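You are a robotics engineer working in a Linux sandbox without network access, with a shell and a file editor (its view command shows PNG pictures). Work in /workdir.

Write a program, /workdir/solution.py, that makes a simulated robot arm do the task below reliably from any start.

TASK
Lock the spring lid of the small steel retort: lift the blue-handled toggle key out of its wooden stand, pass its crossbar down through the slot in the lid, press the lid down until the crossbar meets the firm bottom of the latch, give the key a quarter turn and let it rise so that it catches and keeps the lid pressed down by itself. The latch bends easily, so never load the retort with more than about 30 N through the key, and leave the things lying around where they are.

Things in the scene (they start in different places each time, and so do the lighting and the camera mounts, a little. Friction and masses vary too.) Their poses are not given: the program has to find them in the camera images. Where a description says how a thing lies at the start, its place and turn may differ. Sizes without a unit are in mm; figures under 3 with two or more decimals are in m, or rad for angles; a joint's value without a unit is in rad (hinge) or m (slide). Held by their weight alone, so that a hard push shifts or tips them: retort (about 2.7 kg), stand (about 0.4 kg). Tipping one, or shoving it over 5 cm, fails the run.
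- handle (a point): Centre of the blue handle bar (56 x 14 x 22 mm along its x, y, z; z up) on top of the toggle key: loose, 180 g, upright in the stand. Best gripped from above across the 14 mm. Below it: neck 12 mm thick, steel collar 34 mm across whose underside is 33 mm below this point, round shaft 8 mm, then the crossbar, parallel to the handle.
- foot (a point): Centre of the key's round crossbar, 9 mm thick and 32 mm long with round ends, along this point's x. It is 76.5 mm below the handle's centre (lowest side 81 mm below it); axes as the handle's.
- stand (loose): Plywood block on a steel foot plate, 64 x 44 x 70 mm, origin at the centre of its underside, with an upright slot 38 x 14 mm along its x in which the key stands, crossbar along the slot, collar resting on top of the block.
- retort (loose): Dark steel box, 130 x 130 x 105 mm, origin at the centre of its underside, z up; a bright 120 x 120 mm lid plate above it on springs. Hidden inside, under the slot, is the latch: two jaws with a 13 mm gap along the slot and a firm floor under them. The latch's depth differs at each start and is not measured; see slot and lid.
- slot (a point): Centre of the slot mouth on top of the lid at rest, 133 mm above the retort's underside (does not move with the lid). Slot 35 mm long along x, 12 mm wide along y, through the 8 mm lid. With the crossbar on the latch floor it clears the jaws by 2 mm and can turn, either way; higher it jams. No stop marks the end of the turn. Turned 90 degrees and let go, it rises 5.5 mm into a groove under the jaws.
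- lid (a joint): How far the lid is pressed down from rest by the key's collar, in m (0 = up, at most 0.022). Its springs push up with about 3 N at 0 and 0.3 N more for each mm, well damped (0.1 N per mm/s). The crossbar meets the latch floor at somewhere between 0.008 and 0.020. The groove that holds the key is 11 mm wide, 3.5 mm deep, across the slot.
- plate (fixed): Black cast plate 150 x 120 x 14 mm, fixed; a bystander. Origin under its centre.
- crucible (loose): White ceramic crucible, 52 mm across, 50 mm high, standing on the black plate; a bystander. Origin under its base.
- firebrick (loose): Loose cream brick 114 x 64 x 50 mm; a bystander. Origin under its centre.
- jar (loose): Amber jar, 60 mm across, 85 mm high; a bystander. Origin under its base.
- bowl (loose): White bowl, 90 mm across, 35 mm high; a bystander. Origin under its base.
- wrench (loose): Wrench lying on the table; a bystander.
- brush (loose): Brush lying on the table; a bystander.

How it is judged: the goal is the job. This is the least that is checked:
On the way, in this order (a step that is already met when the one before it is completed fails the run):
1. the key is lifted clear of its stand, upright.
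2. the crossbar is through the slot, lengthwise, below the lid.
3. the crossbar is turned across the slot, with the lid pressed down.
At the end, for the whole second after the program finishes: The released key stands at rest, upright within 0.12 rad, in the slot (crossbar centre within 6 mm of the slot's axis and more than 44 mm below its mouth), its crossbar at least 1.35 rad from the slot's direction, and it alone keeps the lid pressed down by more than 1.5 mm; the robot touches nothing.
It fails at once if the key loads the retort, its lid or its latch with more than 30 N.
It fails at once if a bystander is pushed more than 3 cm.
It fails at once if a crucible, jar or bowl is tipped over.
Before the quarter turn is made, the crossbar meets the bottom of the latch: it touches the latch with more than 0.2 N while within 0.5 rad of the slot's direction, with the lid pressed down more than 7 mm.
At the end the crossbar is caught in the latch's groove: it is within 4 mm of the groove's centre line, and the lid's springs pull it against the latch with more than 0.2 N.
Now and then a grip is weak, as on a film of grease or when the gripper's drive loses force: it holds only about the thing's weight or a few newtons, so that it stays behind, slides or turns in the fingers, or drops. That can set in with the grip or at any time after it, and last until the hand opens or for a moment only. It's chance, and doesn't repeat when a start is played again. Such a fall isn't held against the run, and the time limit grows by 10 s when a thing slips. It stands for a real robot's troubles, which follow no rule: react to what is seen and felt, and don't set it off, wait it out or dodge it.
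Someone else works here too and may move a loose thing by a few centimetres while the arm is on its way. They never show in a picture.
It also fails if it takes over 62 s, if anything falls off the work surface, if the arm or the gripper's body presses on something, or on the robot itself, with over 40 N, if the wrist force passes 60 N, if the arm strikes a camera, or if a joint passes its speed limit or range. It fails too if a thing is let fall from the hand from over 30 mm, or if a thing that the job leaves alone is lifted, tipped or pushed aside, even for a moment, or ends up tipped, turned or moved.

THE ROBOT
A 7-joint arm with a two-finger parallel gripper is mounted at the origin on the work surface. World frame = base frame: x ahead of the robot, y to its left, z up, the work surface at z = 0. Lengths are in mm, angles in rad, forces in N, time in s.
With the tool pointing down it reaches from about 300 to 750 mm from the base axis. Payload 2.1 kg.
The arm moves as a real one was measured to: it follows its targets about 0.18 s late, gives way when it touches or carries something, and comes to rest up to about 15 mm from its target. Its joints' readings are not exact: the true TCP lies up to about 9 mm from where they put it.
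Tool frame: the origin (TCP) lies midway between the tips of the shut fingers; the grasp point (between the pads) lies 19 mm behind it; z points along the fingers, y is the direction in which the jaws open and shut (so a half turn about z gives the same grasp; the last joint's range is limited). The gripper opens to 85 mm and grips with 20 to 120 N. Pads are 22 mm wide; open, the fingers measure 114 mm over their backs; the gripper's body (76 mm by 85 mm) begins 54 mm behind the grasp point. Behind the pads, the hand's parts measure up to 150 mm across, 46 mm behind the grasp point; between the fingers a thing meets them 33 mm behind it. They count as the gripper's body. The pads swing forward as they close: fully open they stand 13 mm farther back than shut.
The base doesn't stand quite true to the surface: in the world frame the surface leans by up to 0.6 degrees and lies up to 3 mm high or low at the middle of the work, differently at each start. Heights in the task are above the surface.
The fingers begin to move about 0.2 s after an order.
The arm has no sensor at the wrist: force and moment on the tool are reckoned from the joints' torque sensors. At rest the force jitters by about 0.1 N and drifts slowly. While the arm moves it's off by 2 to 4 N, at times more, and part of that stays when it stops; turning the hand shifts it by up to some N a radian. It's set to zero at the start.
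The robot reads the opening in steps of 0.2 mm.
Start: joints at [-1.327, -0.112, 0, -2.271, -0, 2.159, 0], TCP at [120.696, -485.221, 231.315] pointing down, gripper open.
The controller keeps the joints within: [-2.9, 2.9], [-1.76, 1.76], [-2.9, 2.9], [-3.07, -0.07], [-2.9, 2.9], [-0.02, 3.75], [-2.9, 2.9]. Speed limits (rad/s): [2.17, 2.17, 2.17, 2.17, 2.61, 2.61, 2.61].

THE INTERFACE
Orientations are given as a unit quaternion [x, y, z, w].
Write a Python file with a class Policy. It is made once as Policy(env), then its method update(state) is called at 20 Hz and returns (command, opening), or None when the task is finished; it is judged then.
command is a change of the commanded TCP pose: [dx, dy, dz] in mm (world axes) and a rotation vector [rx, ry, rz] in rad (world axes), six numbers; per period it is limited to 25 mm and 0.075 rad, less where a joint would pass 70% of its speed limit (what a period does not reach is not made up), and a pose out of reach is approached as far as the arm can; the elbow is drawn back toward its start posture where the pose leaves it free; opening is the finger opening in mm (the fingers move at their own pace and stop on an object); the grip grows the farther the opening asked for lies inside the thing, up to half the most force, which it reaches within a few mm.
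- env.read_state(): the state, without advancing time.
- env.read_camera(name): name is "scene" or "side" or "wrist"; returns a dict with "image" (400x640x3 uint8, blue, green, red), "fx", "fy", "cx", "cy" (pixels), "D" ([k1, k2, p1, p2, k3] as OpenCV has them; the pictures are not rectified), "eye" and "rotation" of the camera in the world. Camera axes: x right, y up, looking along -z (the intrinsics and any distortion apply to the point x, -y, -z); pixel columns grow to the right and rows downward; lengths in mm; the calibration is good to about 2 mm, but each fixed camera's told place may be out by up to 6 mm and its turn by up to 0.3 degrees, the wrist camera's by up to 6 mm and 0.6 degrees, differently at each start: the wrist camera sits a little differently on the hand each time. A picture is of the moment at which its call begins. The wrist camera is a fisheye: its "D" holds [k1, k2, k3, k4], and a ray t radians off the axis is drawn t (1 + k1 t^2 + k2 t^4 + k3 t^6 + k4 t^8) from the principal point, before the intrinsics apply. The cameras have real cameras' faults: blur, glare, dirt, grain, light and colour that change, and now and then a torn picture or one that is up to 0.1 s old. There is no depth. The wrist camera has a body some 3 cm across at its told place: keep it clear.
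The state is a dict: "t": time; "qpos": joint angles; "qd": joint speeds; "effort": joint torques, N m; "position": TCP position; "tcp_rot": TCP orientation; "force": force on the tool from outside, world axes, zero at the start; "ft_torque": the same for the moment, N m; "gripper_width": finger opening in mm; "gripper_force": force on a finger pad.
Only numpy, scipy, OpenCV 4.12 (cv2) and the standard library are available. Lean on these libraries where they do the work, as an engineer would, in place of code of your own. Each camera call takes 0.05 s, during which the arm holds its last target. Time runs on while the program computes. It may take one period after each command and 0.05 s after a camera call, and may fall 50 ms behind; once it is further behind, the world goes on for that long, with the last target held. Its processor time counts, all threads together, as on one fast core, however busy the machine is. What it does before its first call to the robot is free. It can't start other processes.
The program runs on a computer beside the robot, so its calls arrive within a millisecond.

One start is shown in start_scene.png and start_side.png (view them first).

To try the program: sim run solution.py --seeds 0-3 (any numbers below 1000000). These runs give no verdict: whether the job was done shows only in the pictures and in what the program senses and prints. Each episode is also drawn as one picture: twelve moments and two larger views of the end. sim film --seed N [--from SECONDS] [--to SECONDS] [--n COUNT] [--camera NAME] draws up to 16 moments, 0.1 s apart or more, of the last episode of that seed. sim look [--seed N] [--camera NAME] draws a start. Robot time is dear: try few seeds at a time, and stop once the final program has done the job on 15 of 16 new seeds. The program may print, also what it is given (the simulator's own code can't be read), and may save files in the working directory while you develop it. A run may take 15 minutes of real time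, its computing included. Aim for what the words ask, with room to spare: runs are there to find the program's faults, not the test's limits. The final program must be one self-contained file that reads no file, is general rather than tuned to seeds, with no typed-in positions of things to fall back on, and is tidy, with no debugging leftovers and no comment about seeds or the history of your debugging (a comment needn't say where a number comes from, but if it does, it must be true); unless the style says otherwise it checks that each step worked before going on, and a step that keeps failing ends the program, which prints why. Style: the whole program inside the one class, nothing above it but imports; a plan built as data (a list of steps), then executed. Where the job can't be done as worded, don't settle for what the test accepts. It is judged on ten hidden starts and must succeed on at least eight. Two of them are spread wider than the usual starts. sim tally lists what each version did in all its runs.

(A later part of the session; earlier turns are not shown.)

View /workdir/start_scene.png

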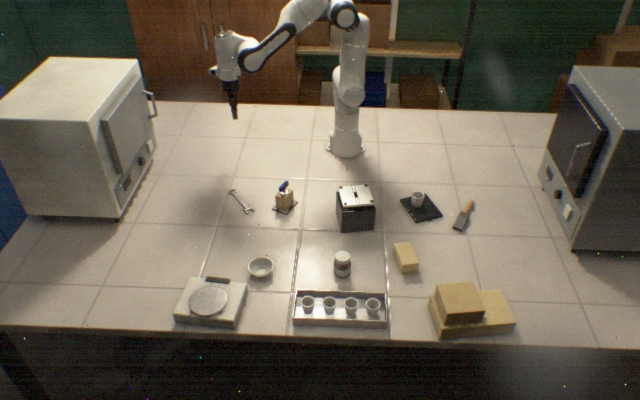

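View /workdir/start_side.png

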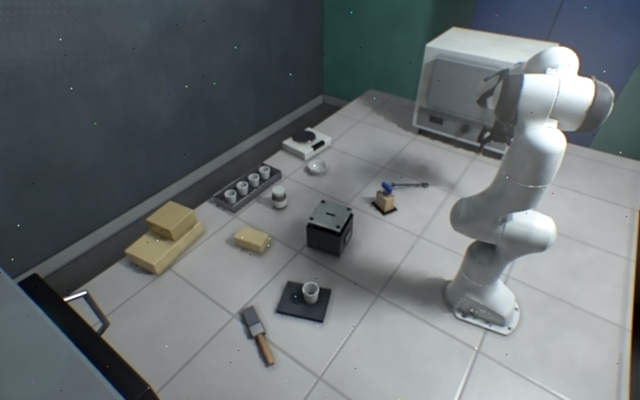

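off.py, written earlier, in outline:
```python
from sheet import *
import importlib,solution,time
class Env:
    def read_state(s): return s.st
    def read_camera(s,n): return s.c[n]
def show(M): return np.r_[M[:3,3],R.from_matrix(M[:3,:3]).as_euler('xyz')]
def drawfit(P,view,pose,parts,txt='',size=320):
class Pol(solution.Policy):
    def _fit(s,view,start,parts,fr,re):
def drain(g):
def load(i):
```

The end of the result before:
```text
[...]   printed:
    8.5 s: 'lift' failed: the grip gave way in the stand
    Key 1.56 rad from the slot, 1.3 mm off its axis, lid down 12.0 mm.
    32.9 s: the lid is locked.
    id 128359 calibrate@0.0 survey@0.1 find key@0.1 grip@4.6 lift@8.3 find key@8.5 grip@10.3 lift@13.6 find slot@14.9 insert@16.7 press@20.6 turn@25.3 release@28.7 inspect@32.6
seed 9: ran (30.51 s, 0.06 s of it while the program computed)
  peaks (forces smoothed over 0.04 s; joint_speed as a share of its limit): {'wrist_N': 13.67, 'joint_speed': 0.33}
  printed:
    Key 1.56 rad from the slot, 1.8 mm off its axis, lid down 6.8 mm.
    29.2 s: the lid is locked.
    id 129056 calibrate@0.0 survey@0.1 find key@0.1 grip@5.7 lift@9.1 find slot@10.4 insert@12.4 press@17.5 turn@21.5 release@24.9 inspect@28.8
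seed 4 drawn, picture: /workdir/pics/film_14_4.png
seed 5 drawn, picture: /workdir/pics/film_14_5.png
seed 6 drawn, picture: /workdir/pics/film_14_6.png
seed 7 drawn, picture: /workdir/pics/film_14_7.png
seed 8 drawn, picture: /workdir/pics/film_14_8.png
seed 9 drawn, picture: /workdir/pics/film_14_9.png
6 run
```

```bash
cd /workdir; python3 -c "
from off import *
trace(131314,7.5,10,1);print();trace(131314,20,31,3);print();trace(131314,37,49,3);print();trace(131299,19,25,4);print();trace(128359,7.9,9.5,1)"
```

```text
 7.52 grip      z  85.0 e[ 1.   0.4 -1. ] cz  1.9 w51.1 g0 tz-0.34 foot[ -64.8  300.5 -104.5] a[-0.001 -0.    -0.082] F[ 0.1 -1.   1.5]
 7.57 grip      z  85.0 e[ 0.9  0.5 -1.1] cz  2.0 w43.5 g0 tz-0.27 foot[ -64.9  300.5 -104.5] a[-0.001 -0.001 -0.083] F[ 0.1 -1.4  1.4]
 7.62 grip      z  84.9 e[ 0.9  0.5 -1.1] cz  2.0 w35.7 g0 tz-0.30 foot[ -64.9  300.5 -104.6] a[-0.001 -0.001 -0.083] F[ 0.  -1.1  1.6]
 7.67 grip      z  84.9 e[ 0.9  0.5 -1.2] cz  2.1 w27.7 g0 tz-0.30 foot[ -64.9  300.5 -104.6] a[-0.001 -0.001 -0.084] F[ 0.5 -1.   1.6]
 7.72 grip      z  84.8 e[ 0.9  0.5 -1.2] cz  2.1 w19.7 g0 tz-0.36 foot[ -64.9  300.5 -104.7] a[-0.001 -0.001 -0.084] F[ 0.5 -0.5  2.1]
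 7.77 grip      z  84.9 e[ 0.9  0.5 -1.2] cz  2.1 w13.3 g59 tz-0.30 foot[ -64.8  300.5 -104.6] a[-0.001 -0.001 -0.085] F[ 0.5 -0.5  1.7]
 7.82 grip      z  85.1 e[ 1.   0.5 -1. ] cz  1.9 w13.3 g59 tz-0.35 foot[ -64.7  300.5 -104.4] a[-0.001 -0.001 -0.086] F[ 0.8 -0.3 -0.5]
 7.87 grip      z  84.9 e[ 0.9  0.4 -1.1] cz  2.0 w13.3 g59 tz-0.49 foot[ -64.9  300.5 -104.6] a[-0.001 -0.001 -0.086] F[-0.1  0.1  1. ]
 7.92 grip      z  84.9 e[ 0.9  0.4 -1.2] cz  2.1 w13.3 g59 tz-0.48 foot[ -64.9  300.4 -104.6] a[-0.001 -0.001 -0.087] F[-0.4 -0.3  1.8]
 7.97 lift      z  84.9 e[ 0.9  0.4 -2.1] cz  2.8 w13.3 g59 tz-0.50 foot[ -64.8  300.8 -104.6] a[-0.004 -0.001 -0.093] F[-0.2 -0.   2.3]
 8.02 lift      z  84.9 e[ 0.9  0.4 -4.1] cz  4.6 w13.3 g59 tz-0.45 foot[ -64.8  300.8 -104.6] a[-0.004 -0.001 -0.093] F[-0.2 -0.1  2.2]
 8.07 lift      z  84.9 e[ 0.9  0.4 -6.9] cz  7.4 w13.3 g59 tz-0.48 foot[ -64.8  300.8 -104.6] a[-0.004 -0.001 -0.093] F[-0.5 -0.   1.7]
 8.12 lift      z  84.9 e[  0.9   0.4 -10.8] cz 11.1 w13.3 g59 tz-0.47 foot[ -64.8  300.8 -104.6] a[-0.005 -0.002 -0.093] F[-0.4  0.   0.9]
 8.17 lift      z  85.0 e[  0.9   0.4 -15.5] cz 15.8 w13.3 g59 tz-0.45 foot[ -64.8  300.7 -104.5] a[-0.005 -0.002 -0.093] F[-0.4 -0.1 -0.2]
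 8.22 lift      z  85.1 e[  1.    0.4 -21.2] cz 21.4 w13.3 g59 tz-0.42 foot[ -64.6  300.7 -104.4] a[-0.005 -0.003 -0.093] F[-0.4 -0.4 -0.6]
 8.27 lift      z  85.6 e[  1.3   0.3 -27. ] cz 27.1 w13.3 g59 tz-0.49 foot[ -64.3  300.6 -103.9] a[-0.005 -0.004 -0.093] F[-0.1  0.1 -2.1]
 8.32 lift      z  86.9 e[  1.7   0.1 -31.9] cz 32.1 w13.3 g59 tz-0.56 foot[ -63.8  300.5 -102.6] a[-0.005 -0.005 -0.093] F[ 0.1  0.9 -2.6]
 8.37 lift      z  89.2 e[  1.8  -0.2 -35.9] cz 36.0 w13.3 g59 tz-0.45 foot[ -63.6  300.2 -100.3] a[-0.005 -0.006 -0.093] F[-0.3 -0.3 -2.4]
 8.42 lift      z  92.8 e[  1.7  -0.6 -38.6] cz 38.7 w13.3 g59 tz-0.59 foot[-63.6 299.8 -96.7] a[-0.006 -0.006 -0.093] F[ 0.2  0.9 -2.5]
 8.47 lift      z  97.5 e[  1.6  -1.  -40.2] cz 40.2 w13.3 g59 tz-0.41 foot[-63.7 299.3 -92. ] a[-0.007 -0.007 -0.093] F[-0.7 -0.8 -2.9]
 8.52 lift      z 103.3 e[  1.6  -1.3 -33.2] cz 33.3 w13.7 g22 tz-0.46 foot[-63.6 299.  -86.2] a[-0.007 -0.007 -0.093] F[-0.2 -0.1 -1. ]
 8.57 lift      z 109.9 e[  1.8  -1.4 -24.4] cz 24.4 w13.7 g18 tz-0.59 foot[-63.4 298.8 -79.6] a[-0.008 -0.008 -0.093] F[-0.4  0.7 -0.8]
 8.62 lift      z 116.8 e[  2.   -1.5 -14.1] cz 14.1 w13.7 g16 tz-0.53 foot[-63.1 298.8 -72.7] a[-0.008 -0.009 -0.093] F[ 0.4  0.6 -0.2]
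 8.67 lift      z 123.1 e[ 2.3 -1.4 -3.6] cz  3.6 w13.7 g11 tz-0.58 foot[-62.7 298.9 -66.5] a[-0.007 -0.011 -0.093] F[-1.1 -0.2 -0.4]
 8.72 lift      z 127.6 e[ 2.4 -1.3  5.2] cz -5.2 w12.8 g0 tz-0.32 foot[-62.4 299.1 -61.9] a[-0.006 -0.013 -0.093] F[ 0.4 -0.5  2. ]
 8.77 lift      z 130.3 e[ 2.7 -1.2 12.1] cz-12.0 w4.6 g0 tz-0.43 foot[-62.1 299.3 -59.3] a[-0.005 -0.015 -0.093] F[-0.3 -0.3  1.7]
 8.82 lift      z 130.8 e[ 2.8 -1.  16.8] cz-16.8 w0.2 g0 tz-0.52 foot[-61.9 299.4 -58.7] a[-0.005 -0.016 -0.092] F[-0.7 -0.1  1.7]
 8.87 lift      z 129.9 e[ 2.5 -1.2 20.1] cz-20.1 w0.0 g0 tz-0.29 foot[-62.3 299.2 -59.6] a[-0.006 -0.015 -0.092] F[-0.7 -1.7  1.4]
 8.92 lift      z 128.1 e[ 1.9 -1.5 22.5] cz-22.5 w0.0 g0 tz-0.43 foot[-62.9 298.7 -61.4] a[-0.008 -0.013 -0.092] F[-0.6 -0.6  0.6]
 8.97 lift      z 125.4 e[ 1.2 -1.9 24.1] cz-24.1 w0.0 g0 tz-0.47 foot[-63.8 298.1 -64.1] a[-0.011 -0.01  -0.092] F[1.  0.8 1.7]
 9.02 lift      z 122.0 e[ 0.8 -2.1 25. ] cz-24.9 w0.0 g0 tz-0.34 foot[-64.3 297.8 -67.5] a[-0.012 -0.007 -0.092] F[ 0.7 -0.2  1.3]
 9.07 lift      z 118.1 e[ 0.8 -2.1 25.3] cz-25.3 w0.0 g0 tz-0.29 foot[-64.5 297.7 -71.4] a[-0.013 -0.005 -0.092] F[ 0.4 -0.7  0.7]
 9.12 lift      z 117.4 e[ 1.8 -1.6 27.9] cz-27.9 w0.0 g0 tz-0.28 foot[-63.3 298.5 -72.1] a[-0.012 -0.007 -0.092] F[ 1.5 -0.7  2.7]
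 9.17 find key  z 117.0 e[ 2.7 -1.4 27.5] cz-27.5 w0.0 g8 tz-0.55 foot[-62.3 298.8 -72.5] a[-0.01  -0.01  -0.093] F[-5.5 -3.3 16.2]
 9.22 find key  z 117.0 e[ 3.2 -1.4 27.5] cz-27.5 w0.0 g8 tz-0.24 foot[-61.8 298.9 -72.5] a[-0.009 -0.011 -0.093] F[-4.8 -3.7 15.5]
 9.27 find key  z 117.0 e[ 3.2 -1.3 27.5] cz-27.5 w0.0 g8 tz-0.13 foot[-61.7 299.  -72.5] a[-0.009 -0.012 -0.093] F[-4.8 -5.3 15.8]
 9.32 find key  z 117.0 e[ 3.2 -1.4 27.5] cz-27.5 w0.0 g8 tz-0.11 foot[-61.7 298.9 -72.5] a[-0.01  -0.012 -0.093] F[-4.7 -4.8 16.2]
 9.37 find key  z 116.9 e[ 3.2 -1.4 27.5] cz-27.5 w0.0 g8 tz-0.07 foot[-61.7 298.9 -72.6] a[-0.01  -0.012 -0.093] F[-4.5 -5.2 16.4]
 9.42 find key  z 117.0 e[ 3.5 -1.4 27.6] cz-27.6 w5.7 g8 tz-0.04 foot[-61.4 299.  -72.5] a[-0.01  -0.013 -0.093] F[-2.4 -5.6 15.9]
 9.47 find key  z 117.1 e[ 4.2 -2.  27.7] cz-27.7 w13.3 g9 tz-0.17 foot[-60.5 298.5 -72.4] a[-0.009 -0.014 -0.093] F[-3.3 -5.4 17.7]
 9.52 find key  z 117.4 e[ 5.2 -2.7 27.9] cz-27.9 w20.8 g7 tz-0.24 foot[-59.3 297.9 -72.1] a[-0.008 -0.016 -0.094] F[-2.7 -4.9 15.7]
 9.57 find key  z 117.3 e[ 5.9 -3.4 27.8] cz-27.8 w28.2 g6 tz-0.19 foot[-58.5 297.3 -72.2] a[-0.008 -0.017 -0.094] F[-0.4 -3.3 13.3]
 9.62 find key  z 116.8 e[ 6.2 -4.  27.3] cz-27.3 w35.7 g7 tz-0.32 foot[-58.1 296.8 -72.7] a[-0.008 -0.018 -0.094] F[-1.7 -4.2 15.2]
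 9.67 find key  z 116.4 e[ 6.5 -4.5 27. ] cz-27.0 w43.3 g5 tz-0.31 foot[-57.7 296.3 -73.1] a[-0.008 -0.018 -0.095] F[-1.  -3.5 12.7]
 9.72 find key  z 115.7 e[ 6.2 -4.7 24.5] cz-24.5 w50.6 g5 tz-0.36 F[-5.6 -3.2 10.3]
 9.77 find key  z 114.7 e[ 5.8 -4.3 19.9] cz-19.9 w58.2 g4 tz-0.25 F[-5.1 -3.1  9. ]
 9.82 find key  z 113.3 e[ 5.2 -3.6 13.2] cz-13.2 w65.3 g3 tz-0.50 F[-5.7 -1.8  7.1]
 9.87 find key  z 111.7 e[ 4.4 -2.7  5.3] cz -5.3 w72.4 g2 tz-0.57 F[-5.3 -0.8  4.5]
 9.92 find key  z 109.8 e[ 3.1 -2.1 -2.8] cz  2.8 w79.0 g0 tz-0.66 F[-5.3 -0.2  0.6]
 9.97 find key  z 108.1 e[  1.8  -1.6 -10.8] cz 10.8 w84.5 g0 tz-0.57 F[-4.   1.  -0.6]

20.12 insert    z 204.5 e[-1.2  0.2  7. ] cz -4.7 w13.1 g59 tz-0.52 foot[-1.1  0.   9. ] a[ 0.    -0.001  0.002] F[-1.1  0.   0.3]
20.27 insert    z 201.9 e[-2.1  0.4  8.9] cz -8.1 w13.1 g59 tz-0.62 foot[-2.   0.1  6.4] a[ 0.    -0.002  0.002] F[-1.8  0.3  1. ]
20.42 insert    z 198.1 e[-2.7  0.3  9.7] cz -9.2 w13.1 g59 tz-0.71 foot[-2.5 -0.1  2.5] a[ 0.    -0.002  0.002] F[-2.3  0.4  1.3]
20.57 insert    z 193.6 e[-0.9 -0.1  9.7] cz-10.0 w13.1 g59 tz-0.16 foot[-0.5 -0.3 -2. ] a[-0.    -0.005  0.002] F[-0.6 -2.7  1.6]
20.72 insert    z 187.9 e[-0.7 -0.2  8.6] cz -7.9 w13.1 g59 tz-0.53 foot[-0.6 -0.3 -7.6] a[-0.001 -0.001  0.002] F[-1.2 -0.5 -0.4]
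20.87 insert    z 182.6 e[-0.8 -0.3  7.9] cz -7.2 w13.1 g59 tz-0.30 foot[ -0.8  -0.5 -12.9] a[-0.001  0.     0.002] F[-1.2 -2.2  0.5]
21.02 insert    z 178.2 e[-0.9 -0.3  8.1] cz -8.1 w13.1 g59 tz-0.46 foot[ -0.9  -0.5 -17.3] a[-0.002  0.001  0.002] F[-2.1 -1.2  0.2]
21.17 insert    z 173.7 e[-0.4 -0.3  8.2] cz -8.1 w13.1 g59 tz-0.48 foot[ -0.3  -0.5 -21.8] a[-0.002 -0.     0.002] F[-0.9 -0.3  0.6]
21.32 insert    z 168.7 e[-0.5 -0.4  7.6] cz -7.2 w13.1 g59 tz-0.25 foot[ -0.4  -0.6 -26.8] a[-0.002  0.001  0.002] F[-0.4 -1.5  0.3]
21.47 insert    z 164.2 e[-0.1 -0.5  6.3] cz -5.9 w13.1 g59 tz-0.59 foot[ -0.   -0.6 -31.3] a[-0.002  0.     0.002] F[-2.2 -0.6 -0. ]
21.62 insert    z 160.4 e[-0.1 -0.5  4.6] cz -3.9 w13.1 g59 tz-0.46 foot[ -0.1  -0.6 -35.1] a[-0.002  0.     0.002] F[-0.6  0.3 -0.3]
21.77 insert    z 157.9 e[ 0.  -0.5  2.8] cz -2.3 w13.1 g59 tz-0.39 foot[  0.1  -0.6 -37.7] a[-0.002  0.     0.002] F[-1.6 -1.1  1. ]
21.92 press     z 156.6 e[ 0.  -0.4  3.3] cz -2.8 w13.1 g59 tz-0.56 foot[  0.1  -0.6 -39. ] a[-0.002 -0.     0.002] F[-1.3 -0.  -0.1]
22.07 press     z 155.6 e[ 0.  -0.3  4.2] cz -3.7 w13.1 g59 tz-0.75 foot[  0.1  -0.4 -39.9] a[-0.002 -0.     0.002] F[-2.4  0.8 -0.4]
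22.22 press     z 154.0 e[-0.1 -0.3  4.4] cz -3.9 w13.1 g59 tz-0.65 foot[ -0.   -0.4 -41.5] a[-0.002 -0.     0.002] F[-2.1  0.3  0.8]
22.37 press     z 152.2 e[-0.1 -0.3  4.3] cz -3.8 w13.1 g59 tz-0.64 foot[ -0.   -0.4 -43.4] a[-0.002 -0.     0.002] F[-2.3 -0.3  0.8]
22.52 press     z 150.2 e[-0.  -0.3  4.2] cz -3.7 w13.1 g59 tz-0.63 foot[  0.   -0.4 -45.3] a[-0.001 -0.     0.002] F[-2.5 -0.3 -1.1]
22.67 press     z 150.1 e[ 0.6 -0.3  5.9] cz -5.4 w13.1 g60 tz-0.70 foot[  0.7  -0.3 -45.4] a[-0.001 -0.002  0.002] F[-2.9  0.  -0. ]
22.82 press     z 150.1 e[ 0.5 -0.3  7.6] cz -7.1 w13.1 g60 tz-0.71 foot[  0.7  -0.3 -45.5] a[-0.001 -0.002  0.002] F[-2.8  0.1  0.5]
22.97 press     z 149.9 e[ 0.5 -0.3  9.3] cz -8.8 w13.1 g60 tz-0.66 foot[  0.7  -0.3 -45.6] a[-0.001 -0.002  0.002] F[-2.5 -0.1  1.7]
23.12 press     z 149.4 e[ 0.5 -0.3 10.6] cz-10.1 w13.1 g60 tz-0.57 foot[  0.7  -0.3 -46.1] a[-0.001 -0.002  0.002] F[-2.3 -0.4  2.4]
23.27 press     z 148.5 e[ 0.5 -0.3 11.5] cz-11.0 w13.1 g60 tz-0.49 foot[  0.6  -0.3 -47. ] a[-0.001 -0.002  0.002] F[-2.5 -1.7  4.4]
23.42 press     z 147.5 e[ 0.5 -0.3 12.2] cz-11.7 w13.1 g60 tz-0.51 foot[  0.6  -0.3 -48.1] a[-0.    -0.002  0.002] F[-2.5 -1.6  5.1]
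23.57 press     z 146.4 e[ 0.4 -0.3 12.9] cz-12.4 w13.1 g60 tz-0.59 foot[  0.6  -0.3 -49.2] a[-0.    -0.002  0.002] F[-2.6 -1.3  5. ]
23.72 press     z 145.2 e[ 0.4 -0.3 13.6] cz-13.1 w13.1 g60 tz-0.48 foot[  0.5  -0.2 -50.3] a[-0.    -0.001  0.002] F[-2.4 -1.9  6. ]
23.87 press     z 144.1 e[ 0.4 -0.3 14.3] cz-13.8 w13.1 g60 tz-0.46 foot[  0.5  -0.2 -51.4] a[-0.    -0.001  0.002] F[-1.3 -1.2  4.9]
24.02 press     z 143.0 e[ 0.4 -0.3 14.9] cz-14.4 w13.1 g60 tz-0.31 foot[  0.5  -0.2 -52.6] a[-0.    -0.001  0.002] F[-0.5 -1.7  5.5]
24.17 press     z 141.8 e[ 0.4 -0.3 15.6] cz-15.1 w13.1 g60 tz-0.35 foot[  0.5  -0.2 -53.7] a[-0.    -0.001  0.002] F[-1.1 -2.2  6.6]
24.32 press     z 140.7 e[ 0.3 -0.3 16.3] cz-15.8 w13.1 g60 tz-0.21 foot[  0.4  -0.2 -54.8] a[ 0.    -0.001  0.002] F[ 0.1 -2.   5.6]
24.47 press     z 140.5 e[ 0.4 -0.2 17.8] cz-17.3 w13.1 g61 tz-0.14 foot[  0.5  -0.2 -55.1] a[ 0.    -0.001  0.002] F[-1.1 -3.2  8.8]
24.62 press     z 140.4 e[ 0.4 -0.2 19.6] cz-19.1 w13.1 g61 tz-0.12 foot[  0.5  -0.2 -55.1] a[ 0.    -0.001  0.002] F[-0.8 -3.   9.1]
24.77 press     z 140.4 e[ 0.3 -0.2 21.4] cz-20.9 w13.1 g61 tz-0.14 foot[  0.5  -0.2 -55.1] a[ 0.    -0.001  0.002] F[-1.5 -3.3 10.5]
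24.92 press     z 140.3 e[ 0.3 -0.2 23.1] cz-22.6 w13.1 g61 tz-0.11 foot[  0.4  -0.1 -55.2] a[ 0.    -0.001  0.002] F[-1.7 -3.5 11.7]
25.07 press     z 140.3 e[ 0.3 -0.2 24.9] cz-24.4 w13.1 g61 tz-0.12 foot[  0.5  -0.1 -55.2] a[ 0.    -0.002  0.002] F[-2.  -3.4 13.3]
25.22 press     z 140.3 e[ 0.3 -0.2 25.4] cz-24.9 w13.1 g62 tz-0.15 foot[  0.5  -0.1 -55.3] a[ 0.    -0.002  0.002] F[-2.2 -3.3 14.3]
25.37 press     z 140.3 e[ 0.3 -0.2 25.4] cz-24.9 w13.1 g62 tz-0.17 foot[  0.5  -0.1 -55.3] a[ 0.    -0.002  0.002] F[-2.1 -3.3 14.7]
25.52 turn      z 140.3 e[ 0.3 -0.2 25.4] cz-24.9 w13.1 g62 tz-0.17 foot[  0.5  -0.1 -55.3] a[ 0.001 -0.002  0.002] F[-2.2 -3.4 14.6]
25.67 turn      z 140.3 e[ 0.4 -0.1 25.4] cz-24.9 w13.1 g62 tz-0.19 foot[  0.4  -0.  -55.3] a[ 0.001 -0.002  0.002] F[-1.8 -3.7 14.4]
25.82 turn      z 140.3 e[ 0.4  0.1 25.4] cz-24.9 w13.1 g61 tz-0.21 foot[  0.5   0.3 -55.3] a[ 0.001 -0.002  0.012] F[-0.4 -3.3 13.4]
25.97 turn      z 140.3 e[ 0.7  1.  25.4] cz-24.9 w13.1 g61 tz-0.60 foot[  0.7   1.2 -55.3] a[ 0.001 -0.002  0.048] F[-3.2 -3.6 13.3]
26.12 turn      z 140.3 e[ 0.8  1.7 25.4] cz-24.9 w13.1 g61 tz-0.55 foot[  0.7   1.9 -55.3] a[ 0.002 -0.002  0.096] F[-0.9 -1.4 12.3]
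26.27 turn      z 140.3 e[ 0.9  2.3 25.4] cz-24.9 w13.1 g61 tz-0.44 foot[  0.7   2.6 -55.3] a[ 0.003 -0.003  0.164] F[-0.9 -2.9 12.9]
26.42 turn      z 140.3 e[ 1.   2.4 25.4] cz-24.9 w13.1 g61 tz-0.50 foot[  0.7   2.7 -55.3] a[ 0.003 -0.003  0.245] F[-1.1 -2.5 12.4]
26.57 turn      z 140.3 e[ 0.9  2.3 22.7] cz-22.2 w13.1 g61 tz-0.70 foot[  0.7   2.7 -55.3] a[ 0.004 -0.004  0.327] F[-2.1 -1.  13.2]
26.72 turn      z 140.3 e[ 0.8  2.  20. ] cz-19.5 w13.1 g61 tz-0.43 foot[  0.7   2.3 -55.3] a[ 0.004 -0.003  0.292] F[-0.3 -1.4 13.3]
26.87 turn      z 140.3 e[ 0.8  1.8 17.3] cz-16.8 w13.1 g61 tz-0.54 foot[  0.7   2.2 -55.3] a[ 0.004 -0.003  0.282] F[-0.6 -0.2 13.3]
27.02 turn      z 140.3 e[ 0.8  1.8 14.6] cz-14.1 w13.1 g61 tz-0.52 foot[  0.7   2.2 -55.3] a[ 0.004 -0.003  0.281] F[-0.9 -0.1 13.2]
27.17 turn      z 140.3 e[ 0.7  1.7 12. ] cz-11.5 w13.1 g61 tz-0.48 foot[  0.6   2.  -55.2] a[ 0.003 -0.003  0.279] F[ 0.4 -0.2 11.9]
27.32 turn      z 140.4 e[0.2 1.1 9.3] cz -8.8 w13.1 g61 tz-0.50 foot[  0.1   1.3 -55.2] a[ 0.002 -0.001  0.278] F[ 0.3 -0.4 11.3]
27.47 turn      z 140.4 e[-0.7  0.3  6.7] cz -6.2 w13.1 g61 tz-0.59 foot[ -0.9   0.3 -55.1] a[0.002 0.002 0.276] F[-0.3 -0.5  9.1]
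27.62 turn      z 140.5 e[-1.2 -0.1  4.1] cz -3.6 w13.1 g61 tz-0.55 foot[ -1.4  -0.2 -55. ] a[0.001 0.003 0.276] F[ 0.3 -0.2  7.8]
27.77 turn      z 140.6 e[-1.7 -0.4  1.5] cz -1.0 w13.1 g60 tz-0.79 foot[ -2.   -0.6 -54.9] a[0.001 0.005 0.275] F[-1.3 -0.2  5.9]
27.92 turn      z 141.1 e[-1.9 -0.5 -0.7] cz  1.2 w13.1 g60 tz-0.79 foot[ -2.1  -0.7 -54.4] a[0.001 0.005 0.275] F[-1.8 -0.7  5. ]
28.07 turn      z 142.2 e[-1.9 -0.5 -2.3] cz  2.8 w13.1 g60 tz-0.71 foot[ -2.1  -0.8 -53.3] a[0.    0.005 0.275] F[-1.7 -0.9  4.3]
28.22 turn      z 143.6 e[-1.9 -0.5 -3.6] cz  4.1 w13.1 g60 tz-0.62 foot[ -2.   -0.8 -51.9] a[0.    0.004 0.275] F[-1.1 -1.   3.4]
28.37 turn      z 144.2 e[-1.9 -0.5 -5.7] cz  6.2 w13.1 g60 tz-0.70 foot[ -2.   -0.8 -51.3] a[0.    0.003 0.275] F[-0.6  0.6  2.6]
28.52 turn      z 144.6 e[-1.9 -0.5 -5.4] cz  5.9 w13.1 g60 tz-0.66 foot[ -2.   -0.8 -51. ] a[0.    0.004 0.275] F[-1.   0.4  0.4]
28.67 turn      z 144.7 e[-1.8 -0.5 -5.3] cz  5.7 w13.1 g60 tz-0.60 foot[ -2.   -0.8 -50.8] a[0.    0.004 0.275] F[-1.1  0.2  0.8]
28.82 turn      z 144.7 e[-1.8 -0.5 -5.2] cz  5.7 w13.1 g60 tz-0.58 foot[ -1.9  -0.8 -50.8] a[0.    0.004 0.275] F[-1.7  0.5  1. ]
28.97 turn      z 144.8 e[-1.7 -0.4 -5.1] cz  5.6 w13.1 g60 tz-0.62 foot[ -1.8  -0.7 -50.7] a[0.    0.004 0.275] F[-2.3  0.4  0.8]
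29.12 turn      z 144.9 e[-1.5 -0.3 -5. ] cz  5.5 w13.1 g60 tz-0.56 foot[ -1.7  -0.5 -50.6] a[0.    0.003 0.275] F[-2.5 -0.3  0.7]
29.27 turn      z 145.2 e[-1.2 -0.  -4.7] cz  5.2 w13.1 g60 tz-0.58 foot[ -1.3  -0.2 -50.3] a[0.    0.003 0.275] F[-2.9 -0.7  1.3]
29.42 find key  z 145.5 e[-0.8  0.2 -4.4] cz  4.9 w13.1 g60 tz-0.76 foot[ -0.9   0.1 -50. ] a[-0.     0.002  0.276] F[-3.5  0.5  1.4]
29.57 find key  z 145.5 e[-0.8  0.2 -4.4] cz  4.9 w13.1 g60 tz-0.74 foot[ -0.9   0.1 -50. ] a[-0.     0.002  0.276] F[-3.4  0.5  1.5]
29.72 find key  z 146.1 e[-0.2  0.1 -3.9] cz  4.4 w26.3 g0 tz-0.53 foot[ -0.2   0.  -49.5] a[-0.001  0.001  0.275] F[-2.  -2.7  2.2]
< truncated lines 117-135 >
...g64 tz-0.56 foot[  0.8  -0.1 -55.5] a[ 0.001 -0.003  0.135] F[-0.2  0.3 15.3]
38.57 turn      z 139.7 e[ 0.7 -0.5 30.6] cz-30.4 w13.1 g64 tz-0.52 foot[  0.9  -0.3 -55.5] a[ 0.001 -0.003  0.09 ] F[ 0.2 -0.2 14. ]
38.72 turn      z 139.7 e[ 0.8 -0.8 30.6] cz-30.4 w13.1 g64 tz-0.16 foot[  0.9  -0.7 -55.5] a[ 0.001 -0.003  0.029] F[ 3.2  0.1 15.5]
38.87 turn      z 139.7 e[ 0.8 -1.2 30.6] cz-30.4 w13.1 g64 tz-0.53 foot[  0.9  -1.  -55.5] a[ 0.001 -0.003 -0.047] F[ 2.   1.8 14.5]
39.02 turn      z 139.7 e[ 0.8 -1.3 30.6] cz-30.4 w13.1 g64 tz-0.64 foot[  0.9  -1.2 -55.5] a[ 0.    -0.003 -0.136] F[ 0.7  1.5 14.3]
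39.17 turn      z 139.7 e[ 0.9 -1.3 30.6] cz-30.4 w13.1 g64 tz-0.13 foot[  0.9  -1.2 -55.5] a[ 0.    -0.003 -0.228] F[ 1.2 -0.9 14.1]
39.32 turn      z 139.7 e[ 0.9 -1.1 30.6] cz-30.4 w13.1 g64 tz-0.30 foot[  0.9  -0.9 -55.5] a[ 0.    -0.003 -0.321] F[ 1.  -0.1 13.9]
39.47 turn      z 139.7 e[ 0.7 -0.7 27.9] cz-27.7 w13.1 g64 tz-0.46 foot[  1.   -0.5 -55.5] a[ 0.001 -0.003 -0.406] F[ 0.6  0.1 15.9]
39.62 turn      z 139.7 e[ 0.7 -0.2 25.2] cz-25.0 w13.1 g64 tz-0.06 foot[  0.9  -0.1 -55.5] a[ 0.    -0.003 -0.372] F[ 0.1 -1.5 14.3]
39.77 turn      z 139.7 e[ 0.7  0.  22.4] cz-22.3 w13.1 g64 tz-0.19 foot[  0.8   0.1 -55.5] a[ 0.    -0.003 -0.362] F[ 1.2 -0.8 15.1]
39.92 turn      z 139.7 e[ 0.6  0.  19.7] cz-19.6 w13.1 g64 tz-0.17 foot[  0.7   0.1 -55.5] a[ 0.    -0.002 -0.362] F[ 2.2 -0.7 14.1]
40.07 turn      z 139.7 e[ 0.5  0.1 17.1] cz-17.0 w13.1 g64 tz-0.15 foot[  0.6   0.1 -55.5] a[ 0.    -0.002 -0.358] F[ 3.  -0.8 12.6]
40.22 turn      z 139.8 e[ 0.1  0.3 14.4] cz-14.3 w13.1 g64 tz-0.28 foot[  0.1   0.3 -55.4] a[-0.    -0.001 -0.356] F[ 3.  -0.  11.3]
40.37 turn      z 139.9 e[-0.9  0.8 11.8] cz-11.7 w13.1 g63 tz-0.33 foot[ -1.2   0.7 -55.4] a[-0.001  0.003 -0.354] F[2.6 0.7 9.6]
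40.52 turn      z 139.9 e[-1.4  1.   9.2] cz -9.0 w13.1 g63 tz-0.41 foot[ -1.8   0.8 -55.3] a[-0.002  0.004 -0.353] F[2.6 1.4 8.1]
40.67 turn      z 140.0 e[-1.7  1.1  6.5] cz -6.4 w13.1 g63 tz-0.46 foot[ -2.2   0.8 -55.2] a[-0.002  0.005 -0.353] F[2.5 1.8 7.1]
40.82 turn      z 140.1 e[-2.   1.1  3.9] cz -3.8 w13.1 g63 tz-0.35 foot[ -2.5   0.8 -55.1] a[-0.003  0.006 -0.352] F[3.  1.6 4.9]
40.97 turn      z 140.2 e[-2.   1.1  1.3] cz -1.2 w13.1 g63 tz-0.38 foot[ -2.6   0.8 -55.1] a[-0.003  0.006 -0.352] F[2.2 1.4 3.2]
41.12 turn      z 140.4 e[-2.   1.1 -1.1] cz  1.2 w13.1 g63 tz-0.35 foot[ -2.5   0.8 -54.8] a[-0.002  0.006 -0.352] F[1.8 1.5 2.4]
41.27 turn      z 141.4 e[-1.9  1.1 -2.9] cz  3.0 w13.1 g63 tz-0.15 foot[ -2.4   0.8 -53.8] a[-0.002  0.005 -0.352] F[2.4 1.  2.2]
41.42 turn      z 142.7 e[-1.9  1.  -4.3] cz  4.4 w13.1 g62 tz-0.20 foot[ -2.3   0.8 -52.5] a[-0.002  0.004 -0.352] F[1.3 1.6 2.4]
41.57 turn      z 143.4 e[-1.9  0.6 -3.6] cz  3.7 w13.1 g62 tz-0.24 foot[ -2.2   0.3 -51.8] a[-0.002  0.005 -0.352] F[0.1 1.5 1.5]
41.72 turn      z 143.8 e[-1.5 -0.2 -3.1] cz  3.2 w13.1 g62 tz-0.17 foot[ -1.7  -0.4 -51.4] a[-0.002  0.004 -0.353] F[1.  1.3 1.3]
41.87 turn      z 143.8 e[-1.5 -0.2 -3.1] cz  3.2 w13.1 g62 tz-0.18 foot[ -1.7  -0.4 -51.4] a[-0.002  0.004 -0.353] F[0.8 1.4 1.4]
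42.02 turn      z 143.9 e[-1.5 -0.2 -3.1] cz  3.2 w13.1 g62 tz-0.20 foot[ -1.7  -0.4 -51.3] a[-0.002  0.004 -0.353] F[0.6 1.2 1.2]
42.17 turn      z 143.9 e[-1.5 -0.2 -3.1] cz  3.2 w13.1 g62 tz-0.25 foot[ -1.7  -0.4 -51.3] a[-0.001  0.004 -0.353] F[0.3 1.1 1.2]
42.32 turn      z 143.9 e[-1.4 -0.2 -3. ] cz  3.2 w13.1 g62 tz-0.21 foot[ -1.6  -0.3 -51.3] a[-0.001  0.004 -0.353] F[0.3 0.9 0.9]
42.47 find key  z 144.0 e[-1.4 -0.2 -3. ] cz  3.1 w13.1 g62 tz-0.21 foot[ -1.6  -0.3 -51.2] a[-0.001  0.004 -0.353] F[0.2 0.8 0.7]
42.62 find key  z 144.0 e[-1.3 -0.1 -2.9] cz  3.1 w13.1 g62 tz-0.15 foot[ -1.5  -0.3 -51.2] a[-0.001  0.004 -0.353] F[0.5 0.5 0.2]
42.77 find key  z 144.5 e[-0.2  0.1 -2.5] cz  2.6 w26.3 g0 tz-0.27 foot[ -0.2   0.1 -50.7] a[ 0.     0.    -0.352] F[ 2.5  1.7 -0.5]
42.92 find key  z 145.1 e[ 1.   0.7 -1.9] cz  2.0 w48.8 g0 tz-0.11 foot[  1.    0.9 -50.1] a[ 0.002 -0.002 -0.351] F[2.1 0.9 0.6]
43.07 find key  z 145.1 e[  0.6   0.  -15. ] cz 15.0 w70.5 g0 tz-0.18 F[-3.4 -0.5  0.8]
43.22 find key  z 147.9 e[  2.2  -0.3 -29. ] cz 29.1 w85.0 g0 tz-0.52 F[-3.5  1.6 -0.2]
43.37 find key  z 159.9 e[  3.3   0.  -30.2] cz 30.2 w85.0 g0 tz-0.21 F[-3.  -0.  -0.6]
43.52 find key  z 177.6 e[  4.    0.3 -39.5] cz 39.5 w85.0 g0 tz-0.18 F[-3.2 -0.5 -0.2]
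43.67 find key  z 197.3 e[  3.6   0.6 -46.7] cz 46.7 w85.0 g0 tz-0.23 F[-4.3 -0.3 -0.4]
43.82 find key  z 224.4 e[  3.4   1.1 -19.6] cz 19.6 w85.0 g0 tz-0.23 F[-2.8 -0.2  0.6]
43.97 find key  z 242.1 e[ 2.6  1.3 -2. ] cz  2.0 w85.0 g0 tz0.03 F[-2.4 -1.4  1.1]
44.12 grip      z 243.8 e[1.7 1.5 1.6] cz -1.5 w85.0 g0 tz-0.07 F[-3.4 -0.8 -1.5]
44.32 grip      z 243.7 e[ 2.   1.8 15.9] cz-15.9 w85.0 g0 tz-0.18 F[-3.5 -0.5 -1.3]
44.47 grip      z 239.8 e[ 1.9  2.9 29.1] cz-29.1 w85.0 g0 tz-0.21 F[-2.6 -0.   1. ]
44.62 grip      z 226.1 e[ 1.7  3.7 32.5] cz-32.5 w85.0 g0 tz-0.30 F[-2.9  0.6  0.6]
44.77 grip      z 207.1 e[ 1.7  3.6 24. ] cz-24.0 w85.0 g0 tz-0.24 F[-4.4 -1.  -0.4]
44.92 grip      z 190.3 e[1.2 3.1 7.2] cz -7.2 w85.0 g0 tz-0.10 F[-3.5 -1.4 -0.5]
45.07 grip      z 184.2 e[1.3 2.8 1.1] cz  2.6 w85.0 g0 tz-0.38 F[-3.2  0.6 -0.9]
45.22 grip      z 185.3 e[3.4 1.  2.2] cz -1.5 w85.0 g0 tz-0.48 F[-2.9  1.1  0.8]
45.37 grip      z 184.2 e[2.3 0.5 1.1] cz  1.3 w85.0 g0 tz-0.30 F[-3.5 -0.2  0.5]
45.52 grip      z 183.3 e[2.4 1.  0.2] cz  2.1 w85.0 g0 tz-0.41 F[-4.2 -0.1  1.2]
45.72 grip      z 183.5 e[ 1.9  0.4 12.2] cz-11.2 w85.0 g0 tz-0.45 F[-4.   0.3  1.3]
45.87 grip      z 181.2 e[ 1.3  0.4 24.2] cz-23.7 w85.0 g0 tz-0.31 F[-3.3  0.   0.8]
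46.02 grip      z 171.5 e[ 0.   0.7 21.5] cz-21.2 w85.0 g0 tz-0.29 F[-3.7 -0.4  2.5]
46.17 grip      z 157.9 e[-0.4  0.9  8. ] cz -5.5 w85.0 g0 tz-0.61 F[-5.   0.9  0. ]
46.32 grip      z 152.3 e[0.5 0.8 2.3] cz -1.4 w85.0 g0 tz-0.30 F[-4.1 -0.8 -0.9]
46.47 grip      z 152.6 e[1.7 0.6 2.6] cz -3.9 w85.0 g0 tz-0.32 F[-4.  -0.7 -0.1]
46.62 grip      z 151.8 e[1.  0.6 1.8] cz -2.8 w85.0 g0 tz-0.37 F[-4.3 -0.3 -0.1]
46.82 grip      z 151.0 e[0.7 0.1 1.5] cz -1.9 w85.0 g0 tz-0.34 F[-4.7 -1.2 -0.1]
46.97 grip      z 151.0 e[ 0.5 -0.1  1.7] cz -2.1 w85.0 g0 tz-0.35 F[-4.8 -0.7 -0.3]
47.17 grip      z 151.0 e[0.4 0.1 2. ] cz -2.4 w85.0 g0 tz-0.30 F[-4.9 -1.2 -1. ]
47.32 grip      z 151.0 e[0.3 0.2 2.2] cz -2.6 w85.0 g0 tz-0.26 F[-4.8 -1.4 -0.9]
47.52 grip      z 151.0 e[0.4 0.1 2.2] cz -2.6 w85.0 g0 tz-0.29 F[-4.7 -1.2 -0.8]
47.67 grip      z 151.0 e[0.5 0.  2.2] cz -2.6 w85.0 g0 tz-0.27 F[-4.7 -1.2 -0.7]
47.87 find key  z 151.0 e[  0.5   0.  -12.1] cz 11.9 w85.0 g0 tz-0.25 F[-4.5 -1.3 -0.5]
48.02 find key  z 152.3 e[  0.8   0.1 -46.6] cz 46.5 w85.0 g0 tz-0.31 F[-4.1 -0.7 -1.6]
48.17 find key  z 170.0 e[  1.9   0.4 -64.7] cz 64.6 w85.0 g0 tz-0.44 F[-4.7 -0.2 -2. ]
48.32 find key  z 206.9 e[  3.5   0.8 -42.1] cz 42.0 w85.0 g0 tz-0.44 F[-5.  -0.4  0.1]
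48.47 find key  z 241.3 e[ 3.1  1.1 -7.7] cz  7.6 w85.0 g0 tz-0.58 F[-4.4  0.8  2.3]
48.62 find key  z 251.2 e[1.4 1.3 2.2] cz -2.3 w85.0 g0 tz-0.57 F[-5.1  0.7  1.1]
48.77 find key  z 250.4 e[0.8 1.4 1.4] cz -1.5 w85.0 g0 tz-0.44 F[-5.2 -0.7 -0.5]
48.97 grip      z 250.3 e[ 0.7  1.4 12.5] cz-12.5 w85.0 g0 tz-0.34 F[-4.3 -0.6 -0.4]

19.10 press     z 136.1 e[ 0.3  0.2 22.7] cz-22.8 w12.8 g66 tz0.40 foot[  0.3   0.3 -53.8] a[ 0.001 -0.001 -0.001] F[-1.8  1.3 14.2]
19.30 turn      z 136.1 e[ 0.3  0.2 22.7] cz-22.8 w12.8 g66 tz0.38 foot[  0.3   0.3 -53.8] a[ 0.001 -0.001 -0.001] F[-1.8  1.3 14.3]
19.50 turn      z 136.1 e[ 0.3  0.1 22.7] cz-22.8 w12.8 g66 tz0.29 foot[  0.3   0.4 -53.8] a[ 0.001 -0.001  0.006] F[-0.2 -0.3 13.4]
19.70 turn      z 136.1 e[ 0.4  0.  22.7] cz-22.8 w12.8 g66 tz0.08 foot[  0.4   0.5 -53.8] a[ 0.002 -0.002  0.057] F[ 1.5  0.7 13.4]
19.90 turn      z 136.1 e[ 0.4  0.1 22.7] cz-22.8 w12.8 g66 tz0.53 foot[  0.2   0.6 -53.8] a[ 0.002 -0.002  0.134] F[-0.  -0.4 12.6]
20.10 turn      z 136.1 e[ 0.3  0.2 22.7] cz-22.8 w12.8 g66 tz0.42 foot[ -0.1   0.8 -53.8] a[ 0.002 -0.002  0.242] F[ 0.7  0.2 11.4]
20.30 turn      z 136.1 e[ 0.2  0.3 22.7] cz-22.8 w12.8 g66 tz0.67 foot[ -0.4   0.9 -53.8] a[ 0.002 -0.002  0.363] F[ 0.  -0.8 12.6]
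20.50 turn      z 136.1 e[ 0.   0.5 22.7] cz-22.8 w12.8 g66 tz0.46 foot[ -0.7   1.  -53.8] a[ 0.002 -0.002  0.487] F[ 2.  -0.6 12.2]
20.70 turn      z 136.1 e[-0.1  0.5 22.7] cz-22.8 w12.8 g66 tz0.88 foot[ -0.8   0.9 -53.8] a[ 0.    -0.002  0.613] F[ 1.2 -1.7 13.5]
20.90 turn      z 136.1 e[-0.2  0.3 22.7] cz-22.7 w12.8 g66 tz0.77 foot[ -0.9   0.7 -53.8] a[-0.    -0.002  0.739] F[ 0.7 -0.5 12.9]
21.10 turn      z 136.1 e[-0.2  0.  22.7] cz-22.7 w12.8 g66 tz0.73 foot[ -0.9   0.4 -53.8] a[-0.001 -0.002  0.866] F[ 1.7 -0.5 13.5]
21.30 turn      z 136.1 e[-0.9  0.3 20. ] cz-20.0 w12.8 g66 tz1.08 foot[ -0.8   0.  -53.8] a[-0.001 -0.002  0.984] F[ 1.6 -0.8 12.9]
21.50 turn      z 136.1 e[-1.2 -0.  16.4] cz-16.4 w12.8 g66 tz0.73 foot[ -1.1  -0.3 -53.8] a[-0.    -0.001  0.937] F[ 1.7  0.1 14.5]
21.70 turn      z 136.2 e[-1.2 -0.  12.9] cz-12.9 w12.8 g66 tz0.78 foot[ -1.2  -0.3 -53.7] a[-0.    -0.     0.937] F[ 3.1 -0.3 10.4]
21.90 turn      z 136.4 e[-1.9 -0.3  9.4] cz -9.5 w12.8 g66 tz0.65 foot[ -1.9  -0.8 -53.5] a[0.002 0.003 0.934] F[2.2 0.3 8. ]
22.10 turn      z 136.9 e[-1.9 -0.4  6.4] cz -6.4 w12.8 g65 tz0.82 foot[ -2.1  -0.9 -53. ] a[0.003 0.004 0.933] F[ 1.8 -0.5  7.6]
22.30 turn      z 137.8 e[-1.8 -0.3  3.7] cz -3.8 w12.8 g65 tz0.53 foot[ -2.1  -0.9 -52.1] a[0.004 0.006 0.931] F[0.6 1.2 7. ]
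22.50 turn      z 138.5 e[-1.7 -0.3  0.8] cz -0.8 w12.8 g65 tz0.85 foot[ -2.   -0.9 -51.4] a[0.005 0.008 0.93 ] F[-0.7 -0.3  6.6]
22.70 turn      z 138.7 e[-1.5 -0.4 -2.7] cz  2.6 w12.8 g65 tz0.76 foot[ -1.9  -0.8 -51.2] a[0.005 0.007 0.929] F[-1.2 -0.1  5.2]
22.90 turn      z 138.8 e[-1.4 -0.4 -6.1] cz  6.1 w12.8 g65 tz0.75 foot[ -1.7  -0.8 -51.1] a[0.005 0.007 0.929] F[-1.2 -0.3  4. ]
23.10 turn      z 138.9 e[-1.3 -0.4 -9.6] cz  9.6 w12.8 g65 tz0.79 foot[ -1.6  -0.8 -51. ] a[0.005 0.007 0.929] F[-1.4 -0.2  1.6]
23.30 turn      z 139.0 e[-1.3 -0.4 -9.5] cz  9.5 w12.8 g65 tz0.85 foot[ -1.6  -0.8 -50.9] a[0.004 0.007 0.929] F[-1.4 -0.4  0.7]
23.50 turn      z 139.1 e[-0.9 -0.4 -9.4] cz  9.4 w12.8 g64 tz0.88 foot[ -1.2  -0.7 -50.8] a[0.004 0.006 0.929] F[-1.9 -1.   0.1]
23.70 turn      z 139.2 e[-0.6 -0.5 -9.3] cz  9.3 w12.8 g64 tz0.98 foot[ -0.7  -0.7 -50.7] a[0.003 0.005 0.929] F[-2.4 -1.7 -1.9]
23.90 find key  z 139.4 e[-0.  -0.5 -9.2] cz  9.1 w12.8 g64 tz1.20 foot[ -0.1  -0.6 -50.5] a[0.002 0.003 0.928] F[-1.8 -2.9 -3.5]
24.10 find key  z 139.6 e[ 0.9 -0.4 -8.9] cz  8.9 w18.8 g0 tz1.06 foot[  1.   -0.2 -50.3] a[ 0.    -0.     0.928] F[-0.7 -1.4  1.6]
24.30 find key  z 143.6 e[ 5.4  0.2 -4.9] cz  4.9 w48.5 g0 tz1.03 foot[  6.1   1.7 -46.3] a[-0.01  -0.015  0.928] F[-0.  -1.7  2.4]
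24.50 find key  z 144.7 e[  3.2   0.3 -21.5] cz 21.4 w77.2 g0 tz0.87 F[-1.3 -4.2 -1. ]
24.70 find key  z 154.9 e[  1.2   0.2 -31.7] cz 31.7 w85.0 g0 tz0.85 F[-1.5 -4.  -0.8]
24.90 find key  z 177.0 e[  4.1   0.3 -35.5] cz 35.5 w85.0 g0 tz0.83 F[ 0.2 -4.5  0.4]

 7.91 grip      z  82.4 e[0.7 0.4 0.2] cz  0.0 w43.5 g0 tz-0.38 foot[  41.7  225.  -108.5] a[-0.001  0.    -0.429] F[ 0.1 -0.2  1.8]
 7.96 grip      z  82.4 e[0.7 0.4 0.2] cz  0.1 w35.7 g0 tz-0.39 foot[  41.7  225.  -108.5] a[-0.001  0.    -0.429] F[-0.1 -0.1  1.8]
 8.01 grip      z  82.4 e[0.7 0.4 0.1] cz  0.1 w27.7 g0 tz-0.35 foot[  41.7  225.  -108.6] a[-0.001  0.    -0.429] F[ 0.1 -0.4  2.1]
 8.06 grip      z  82.3 e[0.7 0.4 0.1] cz  0.1 w19.7 g0 tz-0.35 foot[  41.7  225.  -108.6] a[-0.001  0.    -0.429] F[-0.1 -0.6  2.1]
 8.11 grip      z  82.4 e[0.7 0.4 0.2] cz  0.0 w13.1 g60 tz-0.33 foot[  41.7  224.9 -108.5] a[-0.001  0.    -0.429] F[ 0.3 -0.8  1.4]
 8.16 grip      z  82.8 e[0.9 0.4 0.5] cz -0.3 w13.1 g60 tz-0.35 foot[  41.9  224.9 -108.2] a[-0.001 -0.    -0.429] F[ 0.8 -1.1 -0.2]
 8.21 grip      z  82.5 e[0.6 0.3 0.2] cz -0.0 w13.1 g60 tz-0.35 foot[  41.6  224.9 -108.4] a[-0.001  0.    -0.429] F[-0.3 -1.4  0.3]
 8.26 grip      z  82.4 e[0.6 0.3 0.2] cz  0.0 w13.1 g60 tz-0.36 foot[  41.6  224.9 -108.5] a[-0.001  0.    -0.429] F[ 0.1 -0.8 -0.4]
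 8.31 lift      z  82.4 e[ 0.6  0.3 -0.8] cz  0.9 w13.1 g60 tz-0.35 foot[  41.9  225.7 -108.5] a[-0.001  0.    -0.434] F[-0.2 -1.   1.7]
 8.36 lift      z  82.4 e[ 0.6  0.3 -0.5] cz  0.6 w13.5 g30 tz-0.37 foot[  41.9  225.7 -108.5] a[-0.001  0.    -0.434] F[ 0.6 -0.4 -0.9]
 8.41 lift      z  82.3 e[ 0.6  0.3 -0.2] cz  0.4 w14.0 g9 tz-0.38 foot[  41.9  225.6 -108.6] a[-0.001  0.    -0.434] F[ 0.6 -0.5 -0.6]
 8.46 lift      z  82.3 e[0.6 0.2 0.1] cz  0.1 w14.0 g6 tz-0.38 foot[  41.9  225.6 -108.6] a[-0.002  0.    -0.435] F[ 0.1 -0.2  0.9]
 8.51 find key  z  82.3 e[0.5 0.2 0. ] cz  0.1 w14.0 g6 tz-0.38 foot[  41.9  225.6 -108.6] a[-0.002  0.    -0.435] F[ 0.1 -0.3  0.9]
 8.56 find key  z  82.2 e[0.5 0.2 0. ] cz  0.2 w14.0 g6 tz-0.33 foot[  41.9  225.6 -108.7] a[-0.002  0.    -0.435] F[-0.3 -0.4  1.2]
 8.61 find key  z  82.2 e[ 0.5  0.2 -0. ] cz  0.2 w14.0 g6 tz-0.34 foot[  41.9  225.6 -108.7] a[-0.002  0.    -0.435] F[ 0.  -0.6  1.1]
 8.66 find key  z  82.2 e[ 0.5  0.2 -0. ] cz  0.2 w14.0 g6 tz-0.35 foot[  41.8  225.5 -108.7] a[-0.003  0.    -0.436] F[-0.  -0.4  1.4]
 8.71 find key  z  82.2 e[ 0.5  0.2 -0.1] cz  0.2 w14.0 g6 tz-0.37 foot[  41.8  225.5 -108.8] a[-0.003  0.    -0.436] F[ 0.2 -0.4  1.3]
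 8.76 find key  z  82.1 e[ 0.5  0.2 -0.1] cz  0.3 w19.9 g0 tz-0.39 foot[  41.8  225.5 -108.8] a[-0.003 -0.    -0.436] F[0.1 0.1 0.6]
 8.81 find key  z  82.1 e[ 0.5  0.1 -0.1] cz  0.3 w27.3 g0 tz-0.36 foot[  41.8  225.4 -108.8] a[-0.003 -0.    -0.437] F[0.2 0.1 1.2]
 8.86 find key  z  82.1 e[ 0.5  0.1 -0.2] cz  0.3 w34.6 g0 tz-0.43 foot[  41.8  225.3 -108.8] a[-0.003 -0.    -0.437] F[-0.2  0.6  1.3]
 8.91 find key  z  82.1 e[ 0.5 -0.  -0.2] cz  0.3 w42.1 g0 tz-0.44 foot[  41.8  225.3 -108.9] a[-0.003 -0.    -0.437] F[-0.   0.6  0.8]
 8.96 find key  z  82.0 e[ 0.5 -0.  -0.2] cz  0.4 w49.7 g0 tz-0.46 foot[  41.8  225.2 -108.9] a[-0.004 -0.    -0.437] F[0.3 0.6 1.3]
 9.01 find key  z  82.0 e[ 0.5 -0.1 -2.3] cz  2.5 w57.0 g0 tz-0.45 F[5.7 1.6 0.1]
 9.06 find key  z  82.0 e[ 0.5 -0.1 -6.6] cz  6.7 w64.3 g0 tz-0.45 F[ 5.8  1.6 -0.1]
 9.11 find key  z  82.0 e[  0.4  -0.1 -12. ] cz 12.1 w71.2 g0 tz-0.46 F[ 6.1  1.5 -0.2]
 9.16 find key  z  82.1 e[  0.4  -0.2 -17.2] cz 17.3 w78.1 g0 tz-0.46 F[ 6.   1.5 -0.5]
 9.21 find key  z  82.6 e[  0.6  -0.3 -22. ] cz 22.0 w84.0 g0 tz-0.37 F[ 5.   1.1 -0.6]
 9.26 find key  z  84.2 e[  1.1  -0.4 -25.8] cz 25.8 w85.0 g0 tz-0.38 F[ 4.3  2.  -1.8]
 9.31 find key  z  86.8 e[  1.8  -0.5 -28.5] cz 28.5 w85.0 g0 tz-0.39 F[ 4.6  1.6 -1.4]
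 9.36 find key  z  90.5 e[  2.1  -0.6 -30.1] cz 30.2 w85.0 g0 tz-0.42 F[5.6 1.6 0.1]
 9.41 find key  z  95.1 e[  2.1  -0.8 -29.8] cz 29.8 w85.0 g0 tz-0.40 F[ 4.6  2.  -1.4]
 9.46 find key  z 100.4 e[  2.1  -1.  -26.6] cz 26.6 w85.0 g0 tz-0.34 F[ 4.3  1.5 -1.1]
```

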